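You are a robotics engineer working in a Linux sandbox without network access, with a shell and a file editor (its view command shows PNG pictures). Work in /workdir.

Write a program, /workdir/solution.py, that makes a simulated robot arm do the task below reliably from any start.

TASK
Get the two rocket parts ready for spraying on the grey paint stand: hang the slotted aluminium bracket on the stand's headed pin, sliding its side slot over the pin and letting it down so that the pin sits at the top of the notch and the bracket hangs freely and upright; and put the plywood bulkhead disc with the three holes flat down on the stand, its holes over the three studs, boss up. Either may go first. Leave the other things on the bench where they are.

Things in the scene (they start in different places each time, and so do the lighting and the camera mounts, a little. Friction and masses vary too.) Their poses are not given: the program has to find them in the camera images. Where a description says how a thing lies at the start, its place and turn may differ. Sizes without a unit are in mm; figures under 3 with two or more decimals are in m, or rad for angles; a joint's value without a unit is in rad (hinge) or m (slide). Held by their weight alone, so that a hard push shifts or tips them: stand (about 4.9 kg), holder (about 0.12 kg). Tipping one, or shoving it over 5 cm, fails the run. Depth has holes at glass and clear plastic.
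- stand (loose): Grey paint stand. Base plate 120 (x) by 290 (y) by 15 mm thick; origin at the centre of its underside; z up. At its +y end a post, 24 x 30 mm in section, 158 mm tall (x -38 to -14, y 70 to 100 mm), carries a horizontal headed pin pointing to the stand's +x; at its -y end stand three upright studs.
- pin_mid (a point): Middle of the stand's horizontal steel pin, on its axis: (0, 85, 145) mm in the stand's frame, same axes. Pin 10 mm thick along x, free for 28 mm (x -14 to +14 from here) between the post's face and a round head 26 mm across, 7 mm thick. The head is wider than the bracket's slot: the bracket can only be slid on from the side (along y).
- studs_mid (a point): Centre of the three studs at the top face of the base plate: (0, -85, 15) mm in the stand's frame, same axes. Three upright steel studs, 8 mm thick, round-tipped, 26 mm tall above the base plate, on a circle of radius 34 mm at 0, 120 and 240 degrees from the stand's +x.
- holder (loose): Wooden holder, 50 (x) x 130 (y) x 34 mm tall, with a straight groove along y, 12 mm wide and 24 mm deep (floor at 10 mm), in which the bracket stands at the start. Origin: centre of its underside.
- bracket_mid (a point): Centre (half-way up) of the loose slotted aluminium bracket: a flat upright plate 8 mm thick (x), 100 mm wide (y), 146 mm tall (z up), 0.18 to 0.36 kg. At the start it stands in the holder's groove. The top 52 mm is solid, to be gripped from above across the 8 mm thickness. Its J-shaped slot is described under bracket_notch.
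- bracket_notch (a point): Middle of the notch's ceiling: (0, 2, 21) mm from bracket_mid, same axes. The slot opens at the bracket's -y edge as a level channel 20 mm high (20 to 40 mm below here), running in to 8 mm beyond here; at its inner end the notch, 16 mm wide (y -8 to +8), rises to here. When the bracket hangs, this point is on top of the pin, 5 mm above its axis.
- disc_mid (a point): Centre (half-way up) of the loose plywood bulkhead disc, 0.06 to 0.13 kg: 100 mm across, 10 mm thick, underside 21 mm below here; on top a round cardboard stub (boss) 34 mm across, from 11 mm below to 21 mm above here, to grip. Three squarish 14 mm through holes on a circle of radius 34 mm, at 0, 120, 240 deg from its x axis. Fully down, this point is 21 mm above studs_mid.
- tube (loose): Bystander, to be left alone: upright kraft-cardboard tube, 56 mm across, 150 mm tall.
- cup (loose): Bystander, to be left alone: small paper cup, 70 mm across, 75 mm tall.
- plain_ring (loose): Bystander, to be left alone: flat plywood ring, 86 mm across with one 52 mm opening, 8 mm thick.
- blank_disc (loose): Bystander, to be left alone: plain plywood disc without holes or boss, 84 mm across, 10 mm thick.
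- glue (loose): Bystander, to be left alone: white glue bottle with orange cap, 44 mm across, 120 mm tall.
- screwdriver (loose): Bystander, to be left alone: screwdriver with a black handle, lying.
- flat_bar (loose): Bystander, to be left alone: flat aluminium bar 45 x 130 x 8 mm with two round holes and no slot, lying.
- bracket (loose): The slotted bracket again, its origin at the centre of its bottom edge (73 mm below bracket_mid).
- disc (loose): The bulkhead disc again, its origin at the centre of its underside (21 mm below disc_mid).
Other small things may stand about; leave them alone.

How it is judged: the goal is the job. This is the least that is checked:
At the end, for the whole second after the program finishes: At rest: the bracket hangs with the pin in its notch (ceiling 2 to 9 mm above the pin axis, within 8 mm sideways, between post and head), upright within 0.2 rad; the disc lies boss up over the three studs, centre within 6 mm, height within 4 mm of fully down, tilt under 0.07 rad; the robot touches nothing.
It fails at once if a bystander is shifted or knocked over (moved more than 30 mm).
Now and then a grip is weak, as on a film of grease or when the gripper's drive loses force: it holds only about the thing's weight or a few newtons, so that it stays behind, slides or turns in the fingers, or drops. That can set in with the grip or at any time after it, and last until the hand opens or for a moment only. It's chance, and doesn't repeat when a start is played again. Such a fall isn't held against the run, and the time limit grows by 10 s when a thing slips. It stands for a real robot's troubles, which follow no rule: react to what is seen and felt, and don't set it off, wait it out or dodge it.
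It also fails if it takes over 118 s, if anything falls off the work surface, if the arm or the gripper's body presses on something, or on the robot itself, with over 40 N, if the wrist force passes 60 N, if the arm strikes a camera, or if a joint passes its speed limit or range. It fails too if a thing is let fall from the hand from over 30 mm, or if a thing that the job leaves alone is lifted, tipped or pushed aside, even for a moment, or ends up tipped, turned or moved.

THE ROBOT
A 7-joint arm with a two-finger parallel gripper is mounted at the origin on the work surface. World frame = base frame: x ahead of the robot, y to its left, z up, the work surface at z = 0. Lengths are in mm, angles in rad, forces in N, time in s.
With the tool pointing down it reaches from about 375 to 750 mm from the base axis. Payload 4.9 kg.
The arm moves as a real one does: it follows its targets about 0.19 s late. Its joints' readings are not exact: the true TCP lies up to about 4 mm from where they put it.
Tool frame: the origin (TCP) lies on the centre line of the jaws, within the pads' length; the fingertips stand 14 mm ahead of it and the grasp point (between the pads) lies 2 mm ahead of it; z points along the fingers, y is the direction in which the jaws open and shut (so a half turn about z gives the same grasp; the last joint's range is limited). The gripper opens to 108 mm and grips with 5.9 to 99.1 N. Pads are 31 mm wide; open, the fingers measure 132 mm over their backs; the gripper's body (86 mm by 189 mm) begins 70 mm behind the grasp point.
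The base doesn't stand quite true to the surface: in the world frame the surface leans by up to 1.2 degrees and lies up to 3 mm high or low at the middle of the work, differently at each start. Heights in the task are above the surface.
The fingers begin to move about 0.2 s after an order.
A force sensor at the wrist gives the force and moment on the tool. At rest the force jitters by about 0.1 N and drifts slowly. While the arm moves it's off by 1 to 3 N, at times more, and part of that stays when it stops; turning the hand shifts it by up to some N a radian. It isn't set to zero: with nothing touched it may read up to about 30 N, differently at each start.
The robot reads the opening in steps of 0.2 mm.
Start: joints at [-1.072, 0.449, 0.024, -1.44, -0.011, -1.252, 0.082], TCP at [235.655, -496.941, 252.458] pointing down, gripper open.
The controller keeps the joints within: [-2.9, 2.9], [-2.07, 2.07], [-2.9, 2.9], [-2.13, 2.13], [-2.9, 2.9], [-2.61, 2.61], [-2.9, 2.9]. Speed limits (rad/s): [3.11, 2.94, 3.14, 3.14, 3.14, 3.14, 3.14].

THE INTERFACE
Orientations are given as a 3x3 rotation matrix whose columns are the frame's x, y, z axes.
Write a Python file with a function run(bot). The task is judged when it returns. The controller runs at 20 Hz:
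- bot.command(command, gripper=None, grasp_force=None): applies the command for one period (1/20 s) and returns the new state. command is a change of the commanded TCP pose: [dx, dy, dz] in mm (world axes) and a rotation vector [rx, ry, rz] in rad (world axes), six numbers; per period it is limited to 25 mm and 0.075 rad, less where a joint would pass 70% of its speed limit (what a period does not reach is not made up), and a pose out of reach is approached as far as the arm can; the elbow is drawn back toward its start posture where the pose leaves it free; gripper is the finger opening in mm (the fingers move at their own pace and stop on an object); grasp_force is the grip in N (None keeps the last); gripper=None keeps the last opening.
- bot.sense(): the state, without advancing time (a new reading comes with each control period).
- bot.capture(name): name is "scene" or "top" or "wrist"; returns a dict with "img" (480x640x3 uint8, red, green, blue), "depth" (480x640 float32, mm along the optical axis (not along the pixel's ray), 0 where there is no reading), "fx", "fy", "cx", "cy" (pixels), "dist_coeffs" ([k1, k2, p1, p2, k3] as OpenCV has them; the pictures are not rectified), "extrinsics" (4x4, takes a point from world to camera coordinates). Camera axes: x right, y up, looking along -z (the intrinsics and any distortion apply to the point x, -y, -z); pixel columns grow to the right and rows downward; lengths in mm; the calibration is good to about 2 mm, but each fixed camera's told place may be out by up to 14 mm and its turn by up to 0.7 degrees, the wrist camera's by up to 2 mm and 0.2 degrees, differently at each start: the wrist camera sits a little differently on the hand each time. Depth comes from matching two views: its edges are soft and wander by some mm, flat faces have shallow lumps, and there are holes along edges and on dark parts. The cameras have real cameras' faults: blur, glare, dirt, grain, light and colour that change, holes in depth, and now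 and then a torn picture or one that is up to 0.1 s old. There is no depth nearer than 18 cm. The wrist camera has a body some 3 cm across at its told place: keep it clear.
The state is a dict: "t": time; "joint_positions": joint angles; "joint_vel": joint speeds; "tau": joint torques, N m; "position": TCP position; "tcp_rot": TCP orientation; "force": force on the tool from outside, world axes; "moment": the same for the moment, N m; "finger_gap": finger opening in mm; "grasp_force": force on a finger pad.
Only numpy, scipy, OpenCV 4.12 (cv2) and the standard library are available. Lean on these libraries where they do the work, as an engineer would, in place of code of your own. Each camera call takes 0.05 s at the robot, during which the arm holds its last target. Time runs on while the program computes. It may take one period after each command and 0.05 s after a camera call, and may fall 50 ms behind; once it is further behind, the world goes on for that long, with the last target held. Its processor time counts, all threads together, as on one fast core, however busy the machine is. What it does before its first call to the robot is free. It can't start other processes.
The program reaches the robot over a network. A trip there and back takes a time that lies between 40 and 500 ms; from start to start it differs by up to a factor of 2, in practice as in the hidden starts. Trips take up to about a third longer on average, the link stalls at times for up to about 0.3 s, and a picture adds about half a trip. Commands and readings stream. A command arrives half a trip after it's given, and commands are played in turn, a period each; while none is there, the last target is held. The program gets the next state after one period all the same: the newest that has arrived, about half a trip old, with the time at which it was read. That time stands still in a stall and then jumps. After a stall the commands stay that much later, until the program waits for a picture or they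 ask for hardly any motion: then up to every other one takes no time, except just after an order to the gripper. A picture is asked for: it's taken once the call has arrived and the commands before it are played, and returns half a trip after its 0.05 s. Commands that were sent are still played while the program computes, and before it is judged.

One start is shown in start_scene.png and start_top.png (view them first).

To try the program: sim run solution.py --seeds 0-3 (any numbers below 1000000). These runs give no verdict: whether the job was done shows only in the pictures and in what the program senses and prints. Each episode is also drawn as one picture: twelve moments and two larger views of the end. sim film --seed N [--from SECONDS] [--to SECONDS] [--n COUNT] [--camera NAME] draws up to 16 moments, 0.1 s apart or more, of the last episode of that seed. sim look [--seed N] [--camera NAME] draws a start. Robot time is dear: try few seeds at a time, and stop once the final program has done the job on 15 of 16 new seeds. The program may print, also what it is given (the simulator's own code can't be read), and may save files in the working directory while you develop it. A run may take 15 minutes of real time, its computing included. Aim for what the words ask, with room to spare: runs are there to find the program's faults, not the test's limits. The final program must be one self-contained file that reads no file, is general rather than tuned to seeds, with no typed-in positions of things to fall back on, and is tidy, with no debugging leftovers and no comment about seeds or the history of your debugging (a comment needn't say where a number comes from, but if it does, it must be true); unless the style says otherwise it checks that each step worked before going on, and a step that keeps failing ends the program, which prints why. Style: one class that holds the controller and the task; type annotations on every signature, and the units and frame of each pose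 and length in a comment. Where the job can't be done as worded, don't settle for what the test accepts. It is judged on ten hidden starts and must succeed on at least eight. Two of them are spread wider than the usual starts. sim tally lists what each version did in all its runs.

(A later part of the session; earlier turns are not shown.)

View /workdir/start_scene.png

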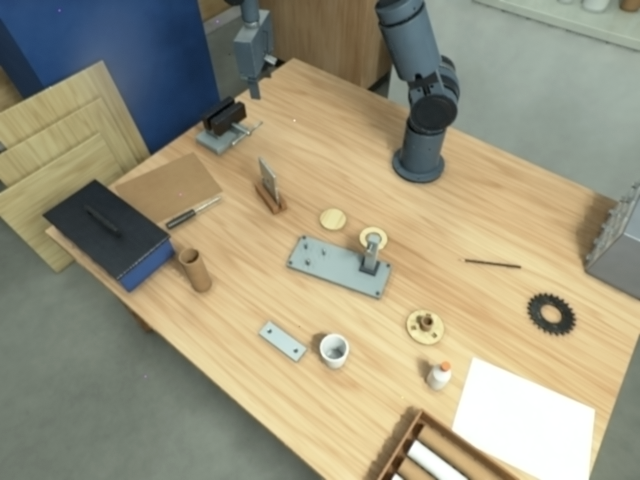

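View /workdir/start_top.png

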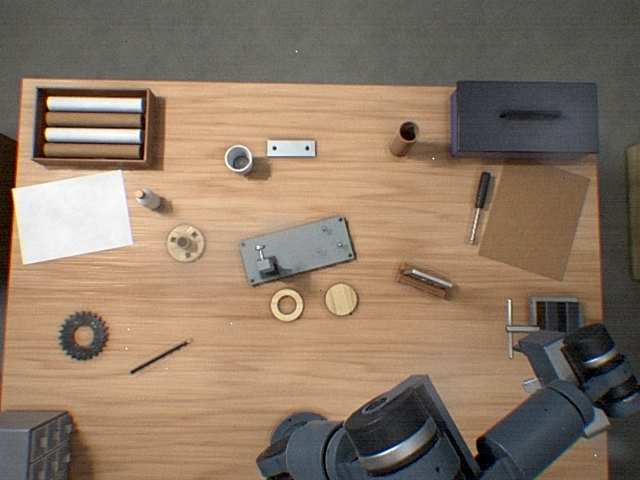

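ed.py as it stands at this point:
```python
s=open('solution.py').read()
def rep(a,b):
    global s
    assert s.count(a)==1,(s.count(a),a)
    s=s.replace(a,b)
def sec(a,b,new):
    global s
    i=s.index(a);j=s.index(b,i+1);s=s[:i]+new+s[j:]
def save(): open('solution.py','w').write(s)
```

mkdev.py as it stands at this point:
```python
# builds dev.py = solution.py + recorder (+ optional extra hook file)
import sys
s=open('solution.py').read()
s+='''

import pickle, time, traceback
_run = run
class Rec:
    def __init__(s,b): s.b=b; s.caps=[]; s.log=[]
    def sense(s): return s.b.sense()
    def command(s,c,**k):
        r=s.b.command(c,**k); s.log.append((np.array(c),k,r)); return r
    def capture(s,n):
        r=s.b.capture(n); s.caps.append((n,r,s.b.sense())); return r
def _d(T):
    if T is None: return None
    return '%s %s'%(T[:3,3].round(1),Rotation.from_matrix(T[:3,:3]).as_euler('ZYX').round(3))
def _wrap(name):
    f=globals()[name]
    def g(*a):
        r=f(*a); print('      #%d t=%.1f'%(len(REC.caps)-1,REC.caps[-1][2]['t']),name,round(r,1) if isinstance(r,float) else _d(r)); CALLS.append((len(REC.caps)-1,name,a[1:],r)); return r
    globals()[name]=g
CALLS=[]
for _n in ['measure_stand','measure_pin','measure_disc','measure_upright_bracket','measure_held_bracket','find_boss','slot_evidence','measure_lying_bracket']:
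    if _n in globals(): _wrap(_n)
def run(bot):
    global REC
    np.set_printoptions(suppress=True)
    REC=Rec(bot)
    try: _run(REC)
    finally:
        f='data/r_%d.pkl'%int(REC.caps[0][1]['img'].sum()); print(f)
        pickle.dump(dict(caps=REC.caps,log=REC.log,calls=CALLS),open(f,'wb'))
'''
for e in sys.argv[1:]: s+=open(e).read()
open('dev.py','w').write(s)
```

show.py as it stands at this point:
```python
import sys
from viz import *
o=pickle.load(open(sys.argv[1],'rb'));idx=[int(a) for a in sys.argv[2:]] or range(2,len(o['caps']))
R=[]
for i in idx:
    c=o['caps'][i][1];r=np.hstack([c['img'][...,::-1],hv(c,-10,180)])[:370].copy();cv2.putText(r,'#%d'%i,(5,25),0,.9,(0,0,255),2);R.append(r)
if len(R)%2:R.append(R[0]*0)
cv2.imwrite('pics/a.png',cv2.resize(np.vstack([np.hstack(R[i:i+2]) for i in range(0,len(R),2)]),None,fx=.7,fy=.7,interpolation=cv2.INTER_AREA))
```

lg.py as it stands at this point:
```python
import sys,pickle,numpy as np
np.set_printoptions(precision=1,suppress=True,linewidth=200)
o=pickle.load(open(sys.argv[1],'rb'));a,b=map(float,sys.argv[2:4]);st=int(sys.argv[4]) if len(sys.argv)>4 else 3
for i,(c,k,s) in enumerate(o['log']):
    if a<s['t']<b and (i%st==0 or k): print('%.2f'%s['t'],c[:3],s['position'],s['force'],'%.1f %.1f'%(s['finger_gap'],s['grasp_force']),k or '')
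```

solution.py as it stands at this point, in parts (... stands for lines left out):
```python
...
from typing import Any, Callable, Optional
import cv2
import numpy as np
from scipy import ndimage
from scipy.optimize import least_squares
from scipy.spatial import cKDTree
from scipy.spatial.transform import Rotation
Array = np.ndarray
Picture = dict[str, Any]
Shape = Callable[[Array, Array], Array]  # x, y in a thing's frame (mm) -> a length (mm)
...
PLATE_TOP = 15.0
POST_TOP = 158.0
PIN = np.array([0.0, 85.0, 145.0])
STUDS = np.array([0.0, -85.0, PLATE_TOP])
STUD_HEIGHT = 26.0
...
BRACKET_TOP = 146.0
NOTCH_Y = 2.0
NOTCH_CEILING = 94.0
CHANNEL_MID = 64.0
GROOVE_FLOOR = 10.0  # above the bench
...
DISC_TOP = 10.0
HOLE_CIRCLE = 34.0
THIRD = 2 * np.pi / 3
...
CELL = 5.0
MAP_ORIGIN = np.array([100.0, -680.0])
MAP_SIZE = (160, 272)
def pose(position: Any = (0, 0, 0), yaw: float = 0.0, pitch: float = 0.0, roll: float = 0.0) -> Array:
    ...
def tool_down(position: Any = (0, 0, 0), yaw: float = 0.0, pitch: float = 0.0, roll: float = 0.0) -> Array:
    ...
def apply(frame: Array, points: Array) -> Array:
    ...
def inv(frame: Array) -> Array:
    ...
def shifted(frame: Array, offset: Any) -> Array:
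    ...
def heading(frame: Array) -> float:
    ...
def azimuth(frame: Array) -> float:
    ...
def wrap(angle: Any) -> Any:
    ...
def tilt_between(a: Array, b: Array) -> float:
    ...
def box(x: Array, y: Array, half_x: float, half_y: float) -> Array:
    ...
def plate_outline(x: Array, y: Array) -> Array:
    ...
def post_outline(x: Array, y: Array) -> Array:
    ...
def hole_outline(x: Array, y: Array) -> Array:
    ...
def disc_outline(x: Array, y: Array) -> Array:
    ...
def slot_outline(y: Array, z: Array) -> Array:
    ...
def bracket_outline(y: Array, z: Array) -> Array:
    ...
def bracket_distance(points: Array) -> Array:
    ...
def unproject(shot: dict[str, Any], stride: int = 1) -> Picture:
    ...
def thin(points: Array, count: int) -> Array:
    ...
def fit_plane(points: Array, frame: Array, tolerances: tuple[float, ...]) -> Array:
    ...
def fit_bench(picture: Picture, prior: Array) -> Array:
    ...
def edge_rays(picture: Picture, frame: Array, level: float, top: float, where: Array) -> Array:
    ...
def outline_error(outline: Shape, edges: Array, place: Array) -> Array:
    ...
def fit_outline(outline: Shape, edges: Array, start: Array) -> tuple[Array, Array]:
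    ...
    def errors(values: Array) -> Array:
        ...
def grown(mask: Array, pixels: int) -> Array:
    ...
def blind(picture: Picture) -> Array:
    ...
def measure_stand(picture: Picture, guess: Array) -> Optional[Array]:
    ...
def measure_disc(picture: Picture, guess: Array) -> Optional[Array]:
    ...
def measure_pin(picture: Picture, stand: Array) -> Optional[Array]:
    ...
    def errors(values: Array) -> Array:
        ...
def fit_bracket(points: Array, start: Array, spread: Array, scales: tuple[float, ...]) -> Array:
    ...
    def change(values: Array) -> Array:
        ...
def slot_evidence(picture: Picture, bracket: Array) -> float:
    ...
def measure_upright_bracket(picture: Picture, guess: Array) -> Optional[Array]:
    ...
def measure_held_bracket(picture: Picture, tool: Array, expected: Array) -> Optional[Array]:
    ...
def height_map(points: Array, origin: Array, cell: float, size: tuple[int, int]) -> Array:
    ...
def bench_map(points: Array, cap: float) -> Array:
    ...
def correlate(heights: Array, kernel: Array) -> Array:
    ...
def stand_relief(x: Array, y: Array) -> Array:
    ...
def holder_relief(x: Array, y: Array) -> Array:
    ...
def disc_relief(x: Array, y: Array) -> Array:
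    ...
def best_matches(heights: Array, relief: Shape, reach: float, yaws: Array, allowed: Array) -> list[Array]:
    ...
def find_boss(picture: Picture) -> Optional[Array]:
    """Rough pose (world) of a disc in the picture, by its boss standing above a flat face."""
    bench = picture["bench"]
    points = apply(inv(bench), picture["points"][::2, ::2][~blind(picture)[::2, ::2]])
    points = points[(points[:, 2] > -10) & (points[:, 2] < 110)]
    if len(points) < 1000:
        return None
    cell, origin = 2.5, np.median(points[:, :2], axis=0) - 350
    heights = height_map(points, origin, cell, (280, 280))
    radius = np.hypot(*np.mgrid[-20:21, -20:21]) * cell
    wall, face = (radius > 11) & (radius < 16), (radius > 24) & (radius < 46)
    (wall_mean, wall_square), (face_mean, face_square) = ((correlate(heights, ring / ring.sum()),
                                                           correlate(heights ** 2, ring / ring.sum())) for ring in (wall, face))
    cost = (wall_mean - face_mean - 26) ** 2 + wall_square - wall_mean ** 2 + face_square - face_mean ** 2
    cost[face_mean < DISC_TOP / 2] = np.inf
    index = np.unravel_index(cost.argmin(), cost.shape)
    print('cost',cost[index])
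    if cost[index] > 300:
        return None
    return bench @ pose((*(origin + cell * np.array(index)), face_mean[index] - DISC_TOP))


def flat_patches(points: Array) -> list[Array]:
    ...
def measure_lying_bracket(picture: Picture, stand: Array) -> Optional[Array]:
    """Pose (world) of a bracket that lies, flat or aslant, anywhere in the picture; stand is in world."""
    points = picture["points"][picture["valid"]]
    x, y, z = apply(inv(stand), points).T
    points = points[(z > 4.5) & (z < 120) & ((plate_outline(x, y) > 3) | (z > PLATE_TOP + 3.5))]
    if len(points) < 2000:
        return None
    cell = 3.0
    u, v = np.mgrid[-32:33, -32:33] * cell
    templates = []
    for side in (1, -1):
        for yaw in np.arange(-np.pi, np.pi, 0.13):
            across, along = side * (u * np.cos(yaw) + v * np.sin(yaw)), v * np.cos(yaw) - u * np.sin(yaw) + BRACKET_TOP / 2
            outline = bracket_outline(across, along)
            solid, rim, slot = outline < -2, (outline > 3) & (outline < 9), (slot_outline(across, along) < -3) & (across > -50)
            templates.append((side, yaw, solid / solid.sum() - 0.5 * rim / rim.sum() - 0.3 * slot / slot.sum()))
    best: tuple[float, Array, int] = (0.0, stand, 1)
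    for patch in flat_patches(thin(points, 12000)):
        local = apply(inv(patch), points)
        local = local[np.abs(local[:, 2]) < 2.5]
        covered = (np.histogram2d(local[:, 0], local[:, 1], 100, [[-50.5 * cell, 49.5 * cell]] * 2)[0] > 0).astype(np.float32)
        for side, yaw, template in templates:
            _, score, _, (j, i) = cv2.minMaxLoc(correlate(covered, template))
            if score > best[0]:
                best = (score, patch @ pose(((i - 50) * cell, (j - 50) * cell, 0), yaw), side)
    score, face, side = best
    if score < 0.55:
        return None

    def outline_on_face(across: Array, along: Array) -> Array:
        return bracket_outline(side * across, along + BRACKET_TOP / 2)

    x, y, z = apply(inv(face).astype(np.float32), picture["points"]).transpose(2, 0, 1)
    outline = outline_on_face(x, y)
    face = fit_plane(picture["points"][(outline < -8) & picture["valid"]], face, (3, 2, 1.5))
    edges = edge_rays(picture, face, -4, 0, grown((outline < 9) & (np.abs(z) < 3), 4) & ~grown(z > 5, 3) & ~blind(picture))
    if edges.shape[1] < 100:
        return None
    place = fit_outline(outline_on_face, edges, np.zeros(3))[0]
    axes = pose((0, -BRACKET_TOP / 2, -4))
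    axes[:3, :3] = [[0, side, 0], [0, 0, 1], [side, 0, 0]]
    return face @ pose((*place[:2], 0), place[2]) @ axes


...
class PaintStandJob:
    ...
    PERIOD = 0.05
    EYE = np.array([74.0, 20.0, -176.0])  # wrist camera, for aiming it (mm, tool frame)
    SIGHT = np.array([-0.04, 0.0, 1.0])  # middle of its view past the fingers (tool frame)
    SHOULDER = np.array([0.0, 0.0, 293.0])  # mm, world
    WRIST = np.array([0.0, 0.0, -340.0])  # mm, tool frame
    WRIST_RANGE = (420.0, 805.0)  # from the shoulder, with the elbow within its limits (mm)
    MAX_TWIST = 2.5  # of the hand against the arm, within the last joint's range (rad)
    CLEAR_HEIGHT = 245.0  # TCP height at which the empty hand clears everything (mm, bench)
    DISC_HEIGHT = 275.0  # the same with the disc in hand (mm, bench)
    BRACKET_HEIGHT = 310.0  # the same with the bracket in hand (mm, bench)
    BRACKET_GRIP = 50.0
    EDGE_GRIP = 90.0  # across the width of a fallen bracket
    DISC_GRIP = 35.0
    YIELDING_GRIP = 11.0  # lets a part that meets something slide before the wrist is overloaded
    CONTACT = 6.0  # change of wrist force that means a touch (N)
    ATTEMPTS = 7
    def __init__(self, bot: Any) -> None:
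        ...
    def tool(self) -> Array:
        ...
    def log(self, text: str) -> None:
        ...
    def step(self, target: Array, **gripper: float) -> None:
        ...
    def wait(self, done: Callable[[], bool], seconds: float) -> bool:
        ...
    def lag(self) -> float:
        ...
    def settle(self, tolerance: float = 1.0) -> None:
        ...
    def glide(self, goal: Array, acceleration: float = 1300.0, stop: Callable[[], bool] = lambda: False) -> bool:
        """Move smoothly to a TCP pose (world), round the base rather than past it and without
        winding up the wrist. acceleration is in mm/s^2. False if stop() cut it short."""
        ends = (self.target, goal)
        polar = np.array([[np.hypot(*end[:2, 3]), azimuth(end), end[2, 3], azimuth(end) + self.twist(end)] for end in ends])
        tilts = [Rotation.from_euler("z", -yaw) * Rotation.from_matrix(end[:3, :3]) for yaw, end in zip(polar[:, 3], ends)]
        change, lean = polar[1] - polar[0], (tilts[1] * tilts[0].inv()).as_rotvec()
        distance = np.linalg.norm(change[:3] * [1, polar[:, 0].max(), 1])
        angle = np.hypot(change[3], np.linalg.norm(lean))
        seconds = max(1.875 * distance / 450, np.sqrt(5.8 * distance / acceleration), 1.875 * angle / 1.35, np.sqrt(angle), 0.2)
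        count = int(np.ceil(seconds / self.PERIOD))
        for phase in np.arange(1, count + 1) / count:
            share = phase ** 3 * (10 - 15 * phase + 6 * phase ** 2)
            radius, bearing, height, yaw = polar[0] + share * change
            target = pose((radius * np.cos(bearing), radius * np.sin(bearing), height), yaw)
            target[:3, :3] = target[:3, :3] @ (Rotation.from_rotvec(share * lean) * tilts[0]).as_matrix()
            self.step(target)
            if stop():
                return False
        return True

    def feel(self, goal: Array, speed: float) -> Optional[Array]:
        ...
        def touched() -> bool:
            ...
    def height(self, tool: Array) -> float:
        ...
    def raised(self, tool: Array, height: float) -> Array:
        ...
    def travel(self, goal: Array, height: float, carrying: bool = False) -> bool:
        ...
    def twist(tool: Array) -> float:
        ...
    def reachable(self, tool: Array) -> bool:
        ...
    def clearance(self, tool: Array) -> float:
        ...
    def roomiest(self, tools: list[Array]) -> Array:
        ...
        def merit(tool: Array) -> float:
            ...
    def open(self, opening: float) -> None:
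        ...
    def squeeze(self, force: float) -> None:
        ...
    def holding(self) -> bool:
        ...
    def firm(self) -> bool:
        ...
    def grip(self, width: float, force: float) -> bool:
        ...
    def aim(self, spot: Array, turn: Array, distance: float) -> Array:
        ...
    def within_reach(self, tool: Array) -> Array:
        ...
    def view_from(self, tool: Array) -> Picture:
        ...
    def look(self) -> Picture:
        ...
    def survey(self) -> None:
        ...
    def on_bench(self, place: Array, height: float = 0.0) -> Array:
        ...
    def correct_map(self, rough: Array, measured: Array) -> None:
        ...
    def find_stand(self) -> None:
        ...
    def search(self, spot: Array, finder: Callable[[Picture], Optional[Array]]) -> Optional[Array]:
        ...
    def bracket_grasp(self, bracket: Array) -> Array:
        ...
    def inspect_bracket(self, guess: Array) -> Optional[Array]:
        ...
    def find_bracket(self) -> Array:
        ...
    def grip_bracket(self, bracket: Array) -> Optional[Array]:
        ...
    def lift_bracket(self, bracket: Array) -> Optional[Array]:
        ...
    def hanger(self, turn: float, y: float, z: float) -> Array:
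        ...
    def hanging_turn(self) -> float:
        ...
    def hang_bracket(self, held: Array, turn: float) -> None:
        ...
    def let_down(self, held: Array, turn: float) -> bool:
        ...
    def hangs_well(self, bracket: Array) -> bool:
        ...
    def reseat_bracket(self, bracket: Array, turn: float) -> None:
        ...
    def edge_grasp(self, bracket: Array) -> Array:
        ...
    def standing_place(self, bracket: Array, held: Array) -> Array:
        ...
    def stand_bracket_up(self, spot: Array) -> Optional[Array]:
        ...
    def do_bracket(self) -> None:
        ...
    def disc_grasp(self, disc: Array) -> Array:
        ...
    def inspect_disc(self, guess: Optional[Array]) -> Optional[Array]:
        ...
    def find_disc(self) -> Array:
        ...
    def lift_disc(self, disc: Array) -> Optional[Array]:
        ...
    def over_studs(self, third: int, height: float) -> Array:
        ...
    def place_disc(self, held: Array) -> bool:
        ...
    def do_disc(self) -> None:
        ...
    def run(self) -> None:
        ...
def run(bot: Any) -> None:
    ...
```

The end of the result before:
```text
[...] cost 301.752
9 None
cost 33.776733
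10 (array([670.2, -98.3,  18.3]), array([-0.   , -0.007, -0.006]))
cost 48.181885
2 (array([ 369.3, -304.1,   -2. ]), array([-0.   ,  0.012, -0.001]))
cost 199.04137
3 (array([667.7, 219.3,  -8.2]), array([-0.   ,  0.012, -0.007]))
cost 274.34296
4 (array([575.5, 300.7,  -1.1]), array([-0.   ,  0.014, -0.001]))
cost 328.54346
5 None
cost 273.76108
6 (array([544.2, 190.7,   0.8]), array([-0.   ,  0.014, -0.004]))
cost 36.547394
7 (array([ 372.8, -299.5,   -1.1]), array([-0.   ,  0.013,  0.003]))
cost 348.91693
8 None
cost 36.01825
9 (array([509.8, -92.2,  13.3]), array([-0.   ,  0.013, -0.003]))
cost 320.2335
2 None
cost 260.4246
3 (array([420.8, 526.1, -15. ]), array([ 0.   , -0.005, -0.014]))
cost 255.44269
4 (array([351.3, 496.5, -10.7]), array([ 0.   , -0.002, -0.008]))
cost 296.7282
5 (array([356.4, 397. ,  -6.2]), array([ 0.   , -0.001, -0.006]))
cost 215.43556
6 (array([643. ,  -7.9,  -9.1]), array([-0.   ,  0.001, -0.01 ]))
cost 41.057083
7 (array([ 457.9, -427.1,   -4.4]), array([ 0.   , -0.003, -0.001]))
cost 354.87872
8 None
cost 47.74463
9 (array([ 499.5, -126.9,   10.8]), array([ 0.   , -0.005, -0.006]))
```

```bash
cd /workdir; python3 - <<'E'
from ed import *
rep("    print('cost',cost[index])\n    if cost[index] > 300:","    if cost[index] > 170:")
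rep("    cell = 3.0\n    u, v = np.mgrid[-32:33, -32:33] * cell","    cell = 4.0\n    u, v = np.mgrid[-24:25, -24:25] * cell")
rep("100, [[-50.5 * cell, 49.5 * cell]] * 2","72, [[-36.5 * cell, 35.5 * cell]] * 2")
rep("((i - 50) * cell, (j - 50) * cell, 0)","((i - 36) * cell, (j - 36) * cell, 0)")
rep("polar[:, 0].max(), 1])\n","polar[:, 0].max(), 1]) + np.linalg.norm(np.cross(lean, self.WRIST))\n")
save()
E
cat > hook_drop.py <<'E'

_cmd=Rec.command
DROP={'b':[14],'d':[]}
def _command(s,c,**k):
    st=s.b.sense();g=st['finger_gap'];key='b' if abs(g-8)<2 else 'd' if abs(g-33)<2 else None
    s.n=getattr(s,'n',{'b':0,'d':0});s.left=getattr(s,'left',0)
    if s.left:
        s.left-=1
        if s.left==0:k=dict(k,gripper=0.0)
    elif key and st['grasp_force']>5 and st['position'][2]>(290 if key=='b' else 255):
        s.n[key]+=1
        if s.n[key] in DROP[key]: k=dict(k,gripper=g+3.5);s.left=8;print('   HOOK drop',key,st['t'],st['position'].round())
    return _cmd(s,c,**k)
Rec.command=_command
E
python3 mkdev.py hook_drop.py; sim run dev.py --seeds 10-11
```

```text
seed 10: ran (96.32 s, 1.8 s of it while the program computed)
  peaks (forces smoothed over 0.04 s; joint_speed as a share of its limit): {'wrist_N': 14.92, 'joint_speed': 0.42}
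  printed:
          #2 t=6.2 measure_stand [522.5  50.3   0.8] [-0.205  0.02   0.006]
          #2 t=6.2 measure_pin [522.6  49.9   0.5] [-0.205  0.02   0.006]
          #3 t=9.6 measure_upright_bracket [ 566.4 -202.4    9.3] [ 0.732 -0.001  0.009]
          #3 t=9.6 slot_evidence 10.8
          #3 t=9.6 slot_evidence 2.0
          #4 t=15.7 measure_held_bracket [ 45.8  -0.  121.8] [-1.571  0.     2.81 ]
       HOOK drop b 17.775 [ 567. -181.  308.]
      19.8 s  the bracket has fallen
          #6 t=22.1 measure_lying_bracket [422.5 216.1   8. ] [-0.657 -1.553 -0.447]
          #7 t=24.8 measure_lying_bracket [423.9 217.6   7.7] [-0.276 -1.552 -0.811]
          #8 t=48.2 measure_upright_bracket [387.2 285.5   5.8] [1.842 0.002 0.018]
          #8 t=48.2 slot_evidence 9.5
          #8 t=48.2 slot_evidence 0.0
          #9 t=54.3 measure_held_bracket [ 46.9  -0.  120.7] [-1.571  0.     2.797]
          #10 t=59.7 measure_pin [524.6  49.9   1. ] [-0.205  0.02   0.006]
          #10 t=59.7 measure_held_bracket [ 47.   -0.  120.2] [-1.571  0.     2.796]
          #11 t=71.3 measure_upright_bracket [543.8 128.6  57.5] [-0.206  0.013 -0.02 ]
          #11 t=71.3 slot_evidence 10.5
          #11 t=71.3 slot_evidence -3.3
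      71.3 s  the notch's ceiling is at [0.9 0.7 5. ] mm from the pin, the bracket's tilt 0.03 rad
          #12 t=74.8 find_boss [491.  358.3   1.6] [0.    0.018 0.007]
          #12 t=74.8 measure_disc [490.5 358.6   2.8] [-0.395  0.019 -0.004]
          #13 t=84.5 measure_stand [524.2  50.1   0.8] [-0.205  0.019  0.004]
          #13 t=84.5 measure_disc [495.1  53.4 232.1] [-0.228  0.018  0.007]
          #14 t=94.6 find_boss [507.6 -33.6  15.2] [0.    0.018 0.007]
          #14 t=94.6 measure_disc [507.2 -33.7  15.3] [-0.206  0.022  0.002]
          #14 t=94.6 measure_stand [524.2  49.9   0.8] [-0.204  0.019  0.004]
      94.6 s  the disc is seated, [-0.  -0.2 -0.2] from the middle of the studs
    data/r_84501469.pkl
seed 11: ran (30.93 s, 1.5 s of it while the program computed)
  peaks (forces smoothed over 0.04 s; joint_speed as a share of its limit): {'wrist_N': 3.86, 'joint_speed': 0.47}
  printed:
          #2 t=6.0 measure_stand [521.1 -43.2  -4.4] [-0.278 -0.004 -0.007]
          #2 t=6.0 measure_pin [521.7 -43.6  -4.4] [-0.278 -0.004 -0.007]
          #3 t=10.5 measure_upright_bracket [357.2 433.5   0.5] [-0.02  -0.006 -0.021]
          #3 t=10.5 slot_evidence 8.6
          #3 t=10.5 slot_evidence 1.4
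          #4 t=16.9 measure_held_bracket [ 44.7   0.  120.6] [-1.571 -0.     2.802]
       HOOK drop b 18.925 [373. 416. 302.]
      21.1 s  the bracket has fallen
          #6 t=23.4 measure_lying_bracket None
          #7 t=25.7 measure_lying_bracket None
          #8 t=29.1 measure_lying_bracket None
      29.1 s  giving up: the fallen bracket is not to be found lying
    data/r_73634291.pkl
seed 10 drawn, picture: /workdir/pics/film_24_10.png
seed 11 drawn, picture: /workdir/pics/film_24_11.png
2 run
```

```bash
cd /workdir; sim film --seed 10 --from 17.5 --to 48 --n 16; python3 show.py data/r_73634291.pkl 6 7 8; python3 lg.py data/r_84501469.pkl 24.8 48 8; ls -t pics | head -3
```

View /workdir/pics/a.png

```text
picture: /workdir/pics/part_0_10.png
25.49 [-0.1 -4.3 -0.4] [381.5 341.2 253.3] [ 2.9 15.3  9.2] 107.6 0.0 
25.94 [-0.  -0.5 -0. ] [381.9 340.  253.2] [ 3.6 14.9  8.6] 107.6 0.0 
26.27 [  0.    0.  -15.3] [381.3 321.9 251.5] [ 1.8 15.   9.2] 107.6 0.0 
26.61 [  0.    0.  -12.7] [379.6 304.5 249.5] [ 3.5 15.   8. ] 107.6 0.0 
27.10 [0. 0. 0.] [381.3 302.  210.7] [ 2.9 14.4  9.5] 107.6 0.0 
27.53 [0. 0. 0.] [380.5 300.8  67.5] [ 2.8 15.2  8.2] 107.6 0.0 
27.86 [0. 0. 0.] [380.6 301.2  39. ] [ 3.2 15.1  8.7] 107.6 0.0 
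28.34 [-0.   0.  -0.7] [380.2 301.4  37.3] [ 3.1 14.8  8.8] 107.6 0.0 
28.73 [-0.   0.  -0.7] [380.2 301.4  37.1] [ 3.1 15.   8.8] 107.6 0.0 
29.10 [0. 0. 0.] [380.2 301.5  36.1] [ 3.4 14.8  8.5] 107.6 0.0 
29.50 [0. 0. 0.] [380.1 301.4  30.5] [ 3.6 15.3  8.9] 107.6 0.0 
29.88 [0. 0. 0.] [380.1 301.5  29.2] [ 2.9 14.8  8.8] 107.6 0.0 
30.34 [0. 0. 0.] [380.1 301.5  29.1] [ 3.1 14.7  8.7] 107.6 0.0 
30.69 [0. 0. 0.] [380.  301.5  25.9] [ 3.1 15.2  8.7] 107.6 0.0 
30.74 [0. 0. 0.] [379.9 301.4  25.5] [ 2.9 14.9  8.9] 107.6 0.0 {'gripper': 0.0, 'grasp_force': 90.0}
31.07 [0. 0. 0.] [380.  301.5  25.2] [ 3.  15.   9.1] 107.6 0.0 
31.48 [0. 0. 0.] [380.  301.5  25.1] [ 3. 15.  9.] 107.6 0.0 
31.89 [0.  0.  2.3] [379.9 301.5  25.1] [ 2.6 15.   9. ] 97.0 89.9 
32.33 [ 0.   0.  17.4] [379.9 301.5  25.1] [ 2.4 14.9  8.9] 97.0 89.9 
32.63 [ 0.   0.  12.6] [380.  301.5  25.2] [ 2.7 14.9  6.7] 97.0 89.9 
33.11 [ 0. -0. -0.] [380.5 301.2  90.1] [ 1.5 16.3  3.8] 96.8 89.9 
33.52 [ 0. -0. -0.] [381.1 302.8 230.3] [ 2.9 15.6  6.8] 96.8 89.9 
33.93 [ 0.1 -0.  -0. ] [379.7 301.7 282.7] [ 3.3 15.1  6. ] 96.8 89.9 
34.31 [ 0.1 -0.1 -0. ] [380.3 301.5 284.9] [ 3.  14.8  6. ] 96.8 89.9 
34.73 [ 0.1 -0.1 -0. ] [380.3 301.3 284.9] [ 3.2 15.4  5.6] 96.8 89.9 
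35.12 [ 0.1 -0.1 -0. ] [380.4 300.8 285. ] [ 1.9 13.4  5.5] 96.8 89.9 
35.53 [ 0.2 -0.1 -0. ] [381.2 299.5 285.8] [ 2.1 15.1  6.5] 96.8 89.9 
35.92 [ 0.1 -0.1 -0. ] [383.1 298.9 285.7] [ 4.2 12.1  5.5] 96.8 89.9 
36.31 [ 0.1 -0.1 -0. ] [384.3 298.6 285.1] [ 3.9 13.4  6.9] 96.8 89.9 
36.74 [ 0.1 -0.  -0. ] [385.8 297.4 283.7] [ 4.4 12.8  7.4] 96.8 89.9 
37.10 [ 0. -0. -0.] [386.3 298.  283.4] [ 6.  12.9  7. ] 97.0 90.0 
37.52 [ 0. -0. -0.] [386.6 297.7 283.5] [ 5.8 14.   8.2] 97.0 90.0 
37.92 [ 0.   0.  -6.4] [387.2 297.4 284.4] [ 5.9 14.3  6.8] 97.0 90.0 
38.34 [  0.    0.  -14.5] [387.8 297.4 285.6] [ 5.5 14.3  7.4] 97.0 90.1 
38.67 [ 0.  0. -1.] [387.6 297.2 280.9] [ 5.6 14.   7.8] 97.0 90.1 
38.71 [0. 0. 0.] [387.7 297.3 277.9] [ 6.  13.7  8.3] 97.0 90.0 {'gripper': 0.0, 'grasp_force': 11.0}
39.03 [0. 0. 0.] [387.9 297.9 213.9] [ 5.1 14.6  7.1] 97.0 90.1 
39.50 [0. 0. 0.] [387.1 296.7 114.2] [ 5.5 13.8  6.3] 99.0 10.8 
39.92 [0. 0. 0.] [387.5 297.4 108.4] [ 5.4 14.1  7.4] 99.4 11.0 
40.28 [ 0.   0.  -0.5] [387.5 297.3 107.8] [ 5.8 14.   7.4] 99.4 11.0 
40.71 [ 0.   0.  -0.5] [387.5 297.3 107.7] [ 5.7 14.1  7.5] 99.4 11.0 
41.13 [0. 0. 0.] [387.4 297.3 104.3] [ 5.4 13.9  7.4] 99.4 11.0 
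41.48 [0. 0. 0.] [387.7 296.9 102.2] [ 6.2 14.2 14.1] 99.4 11.0 
41.52 [0. 0. 0.] [387.7 296.8 102.1] [ 6.3 14.6 16.8] 99.4 11.0 {'gripper': 108.0}
41.94 [0. 0. 0.] [388.  296.1 101.8] [ 6.1 14.5 25.1] 99.4 11.0 
42.27 [0. 0. 0.] [388.  296.1 101.8] [ 6.1 14.6 25.3] 99.4 11.0 
42.73 [-0.4  1.8  0.7] [387.4 297.2  97.7] [ 5.6 14.1 10.7] 107.6 0.0 
43.11 [-1.2  4.5  1.7] [387.4 297.3  97.7] [ 5.4 14.1 10.6] 107.6 0.0 
43.53 [0.  0.  0.3] [387.2 299.5  98.5] [ 5.5 13.9 10.3] 107.6 0.0 
43.81 [ 0.   0.  15.4] [383.4 316.7 105.4] [ 5.8 13.7 10.3] 107.6 0.0 
44.31 [ 0. -0.  0.] [374.9 346.1 116.5] [ 5.2 14.2 10.3] 107.6 0.0 
44.65 [ 0.2 -1.4  0.1] [374.7 347.2 157.4] [ 8.9 14.4 11.1] 107.6 0.0 
45.09 [ 0.4 -3.6  0.4] [374.8 347.3 245.8] [ 6.1 14.2 10.6] 107.6 0.0 
45.46 [ 0.2 -4.9  0.5] [374.6 345.2 249.9] [ 5.9 14.4 10.8] 107.6 0.0 
45.87 [-0.2 -4.4  0.5] [377.2 328.6 251.3] [ 5.  14.1  9.9] 107.6 0.0 
46.32 [-0.3 -2.6  0.3] [381.3 291.2 253.8] [ 6.4 12.7 10.2] 107.6 0.0 
46.62 [-0.1 -0.6  0.1] [382.2 261.9 257.4] [ 5.  13.5  9.3] 107.6 0.0 
47.07 [0. 0. 0.] [379.8 226.  263.2] [ 4.6 11.8  8.6] 107.6 0.0 
a.png
part_0_10.png
film_24_11.png
```

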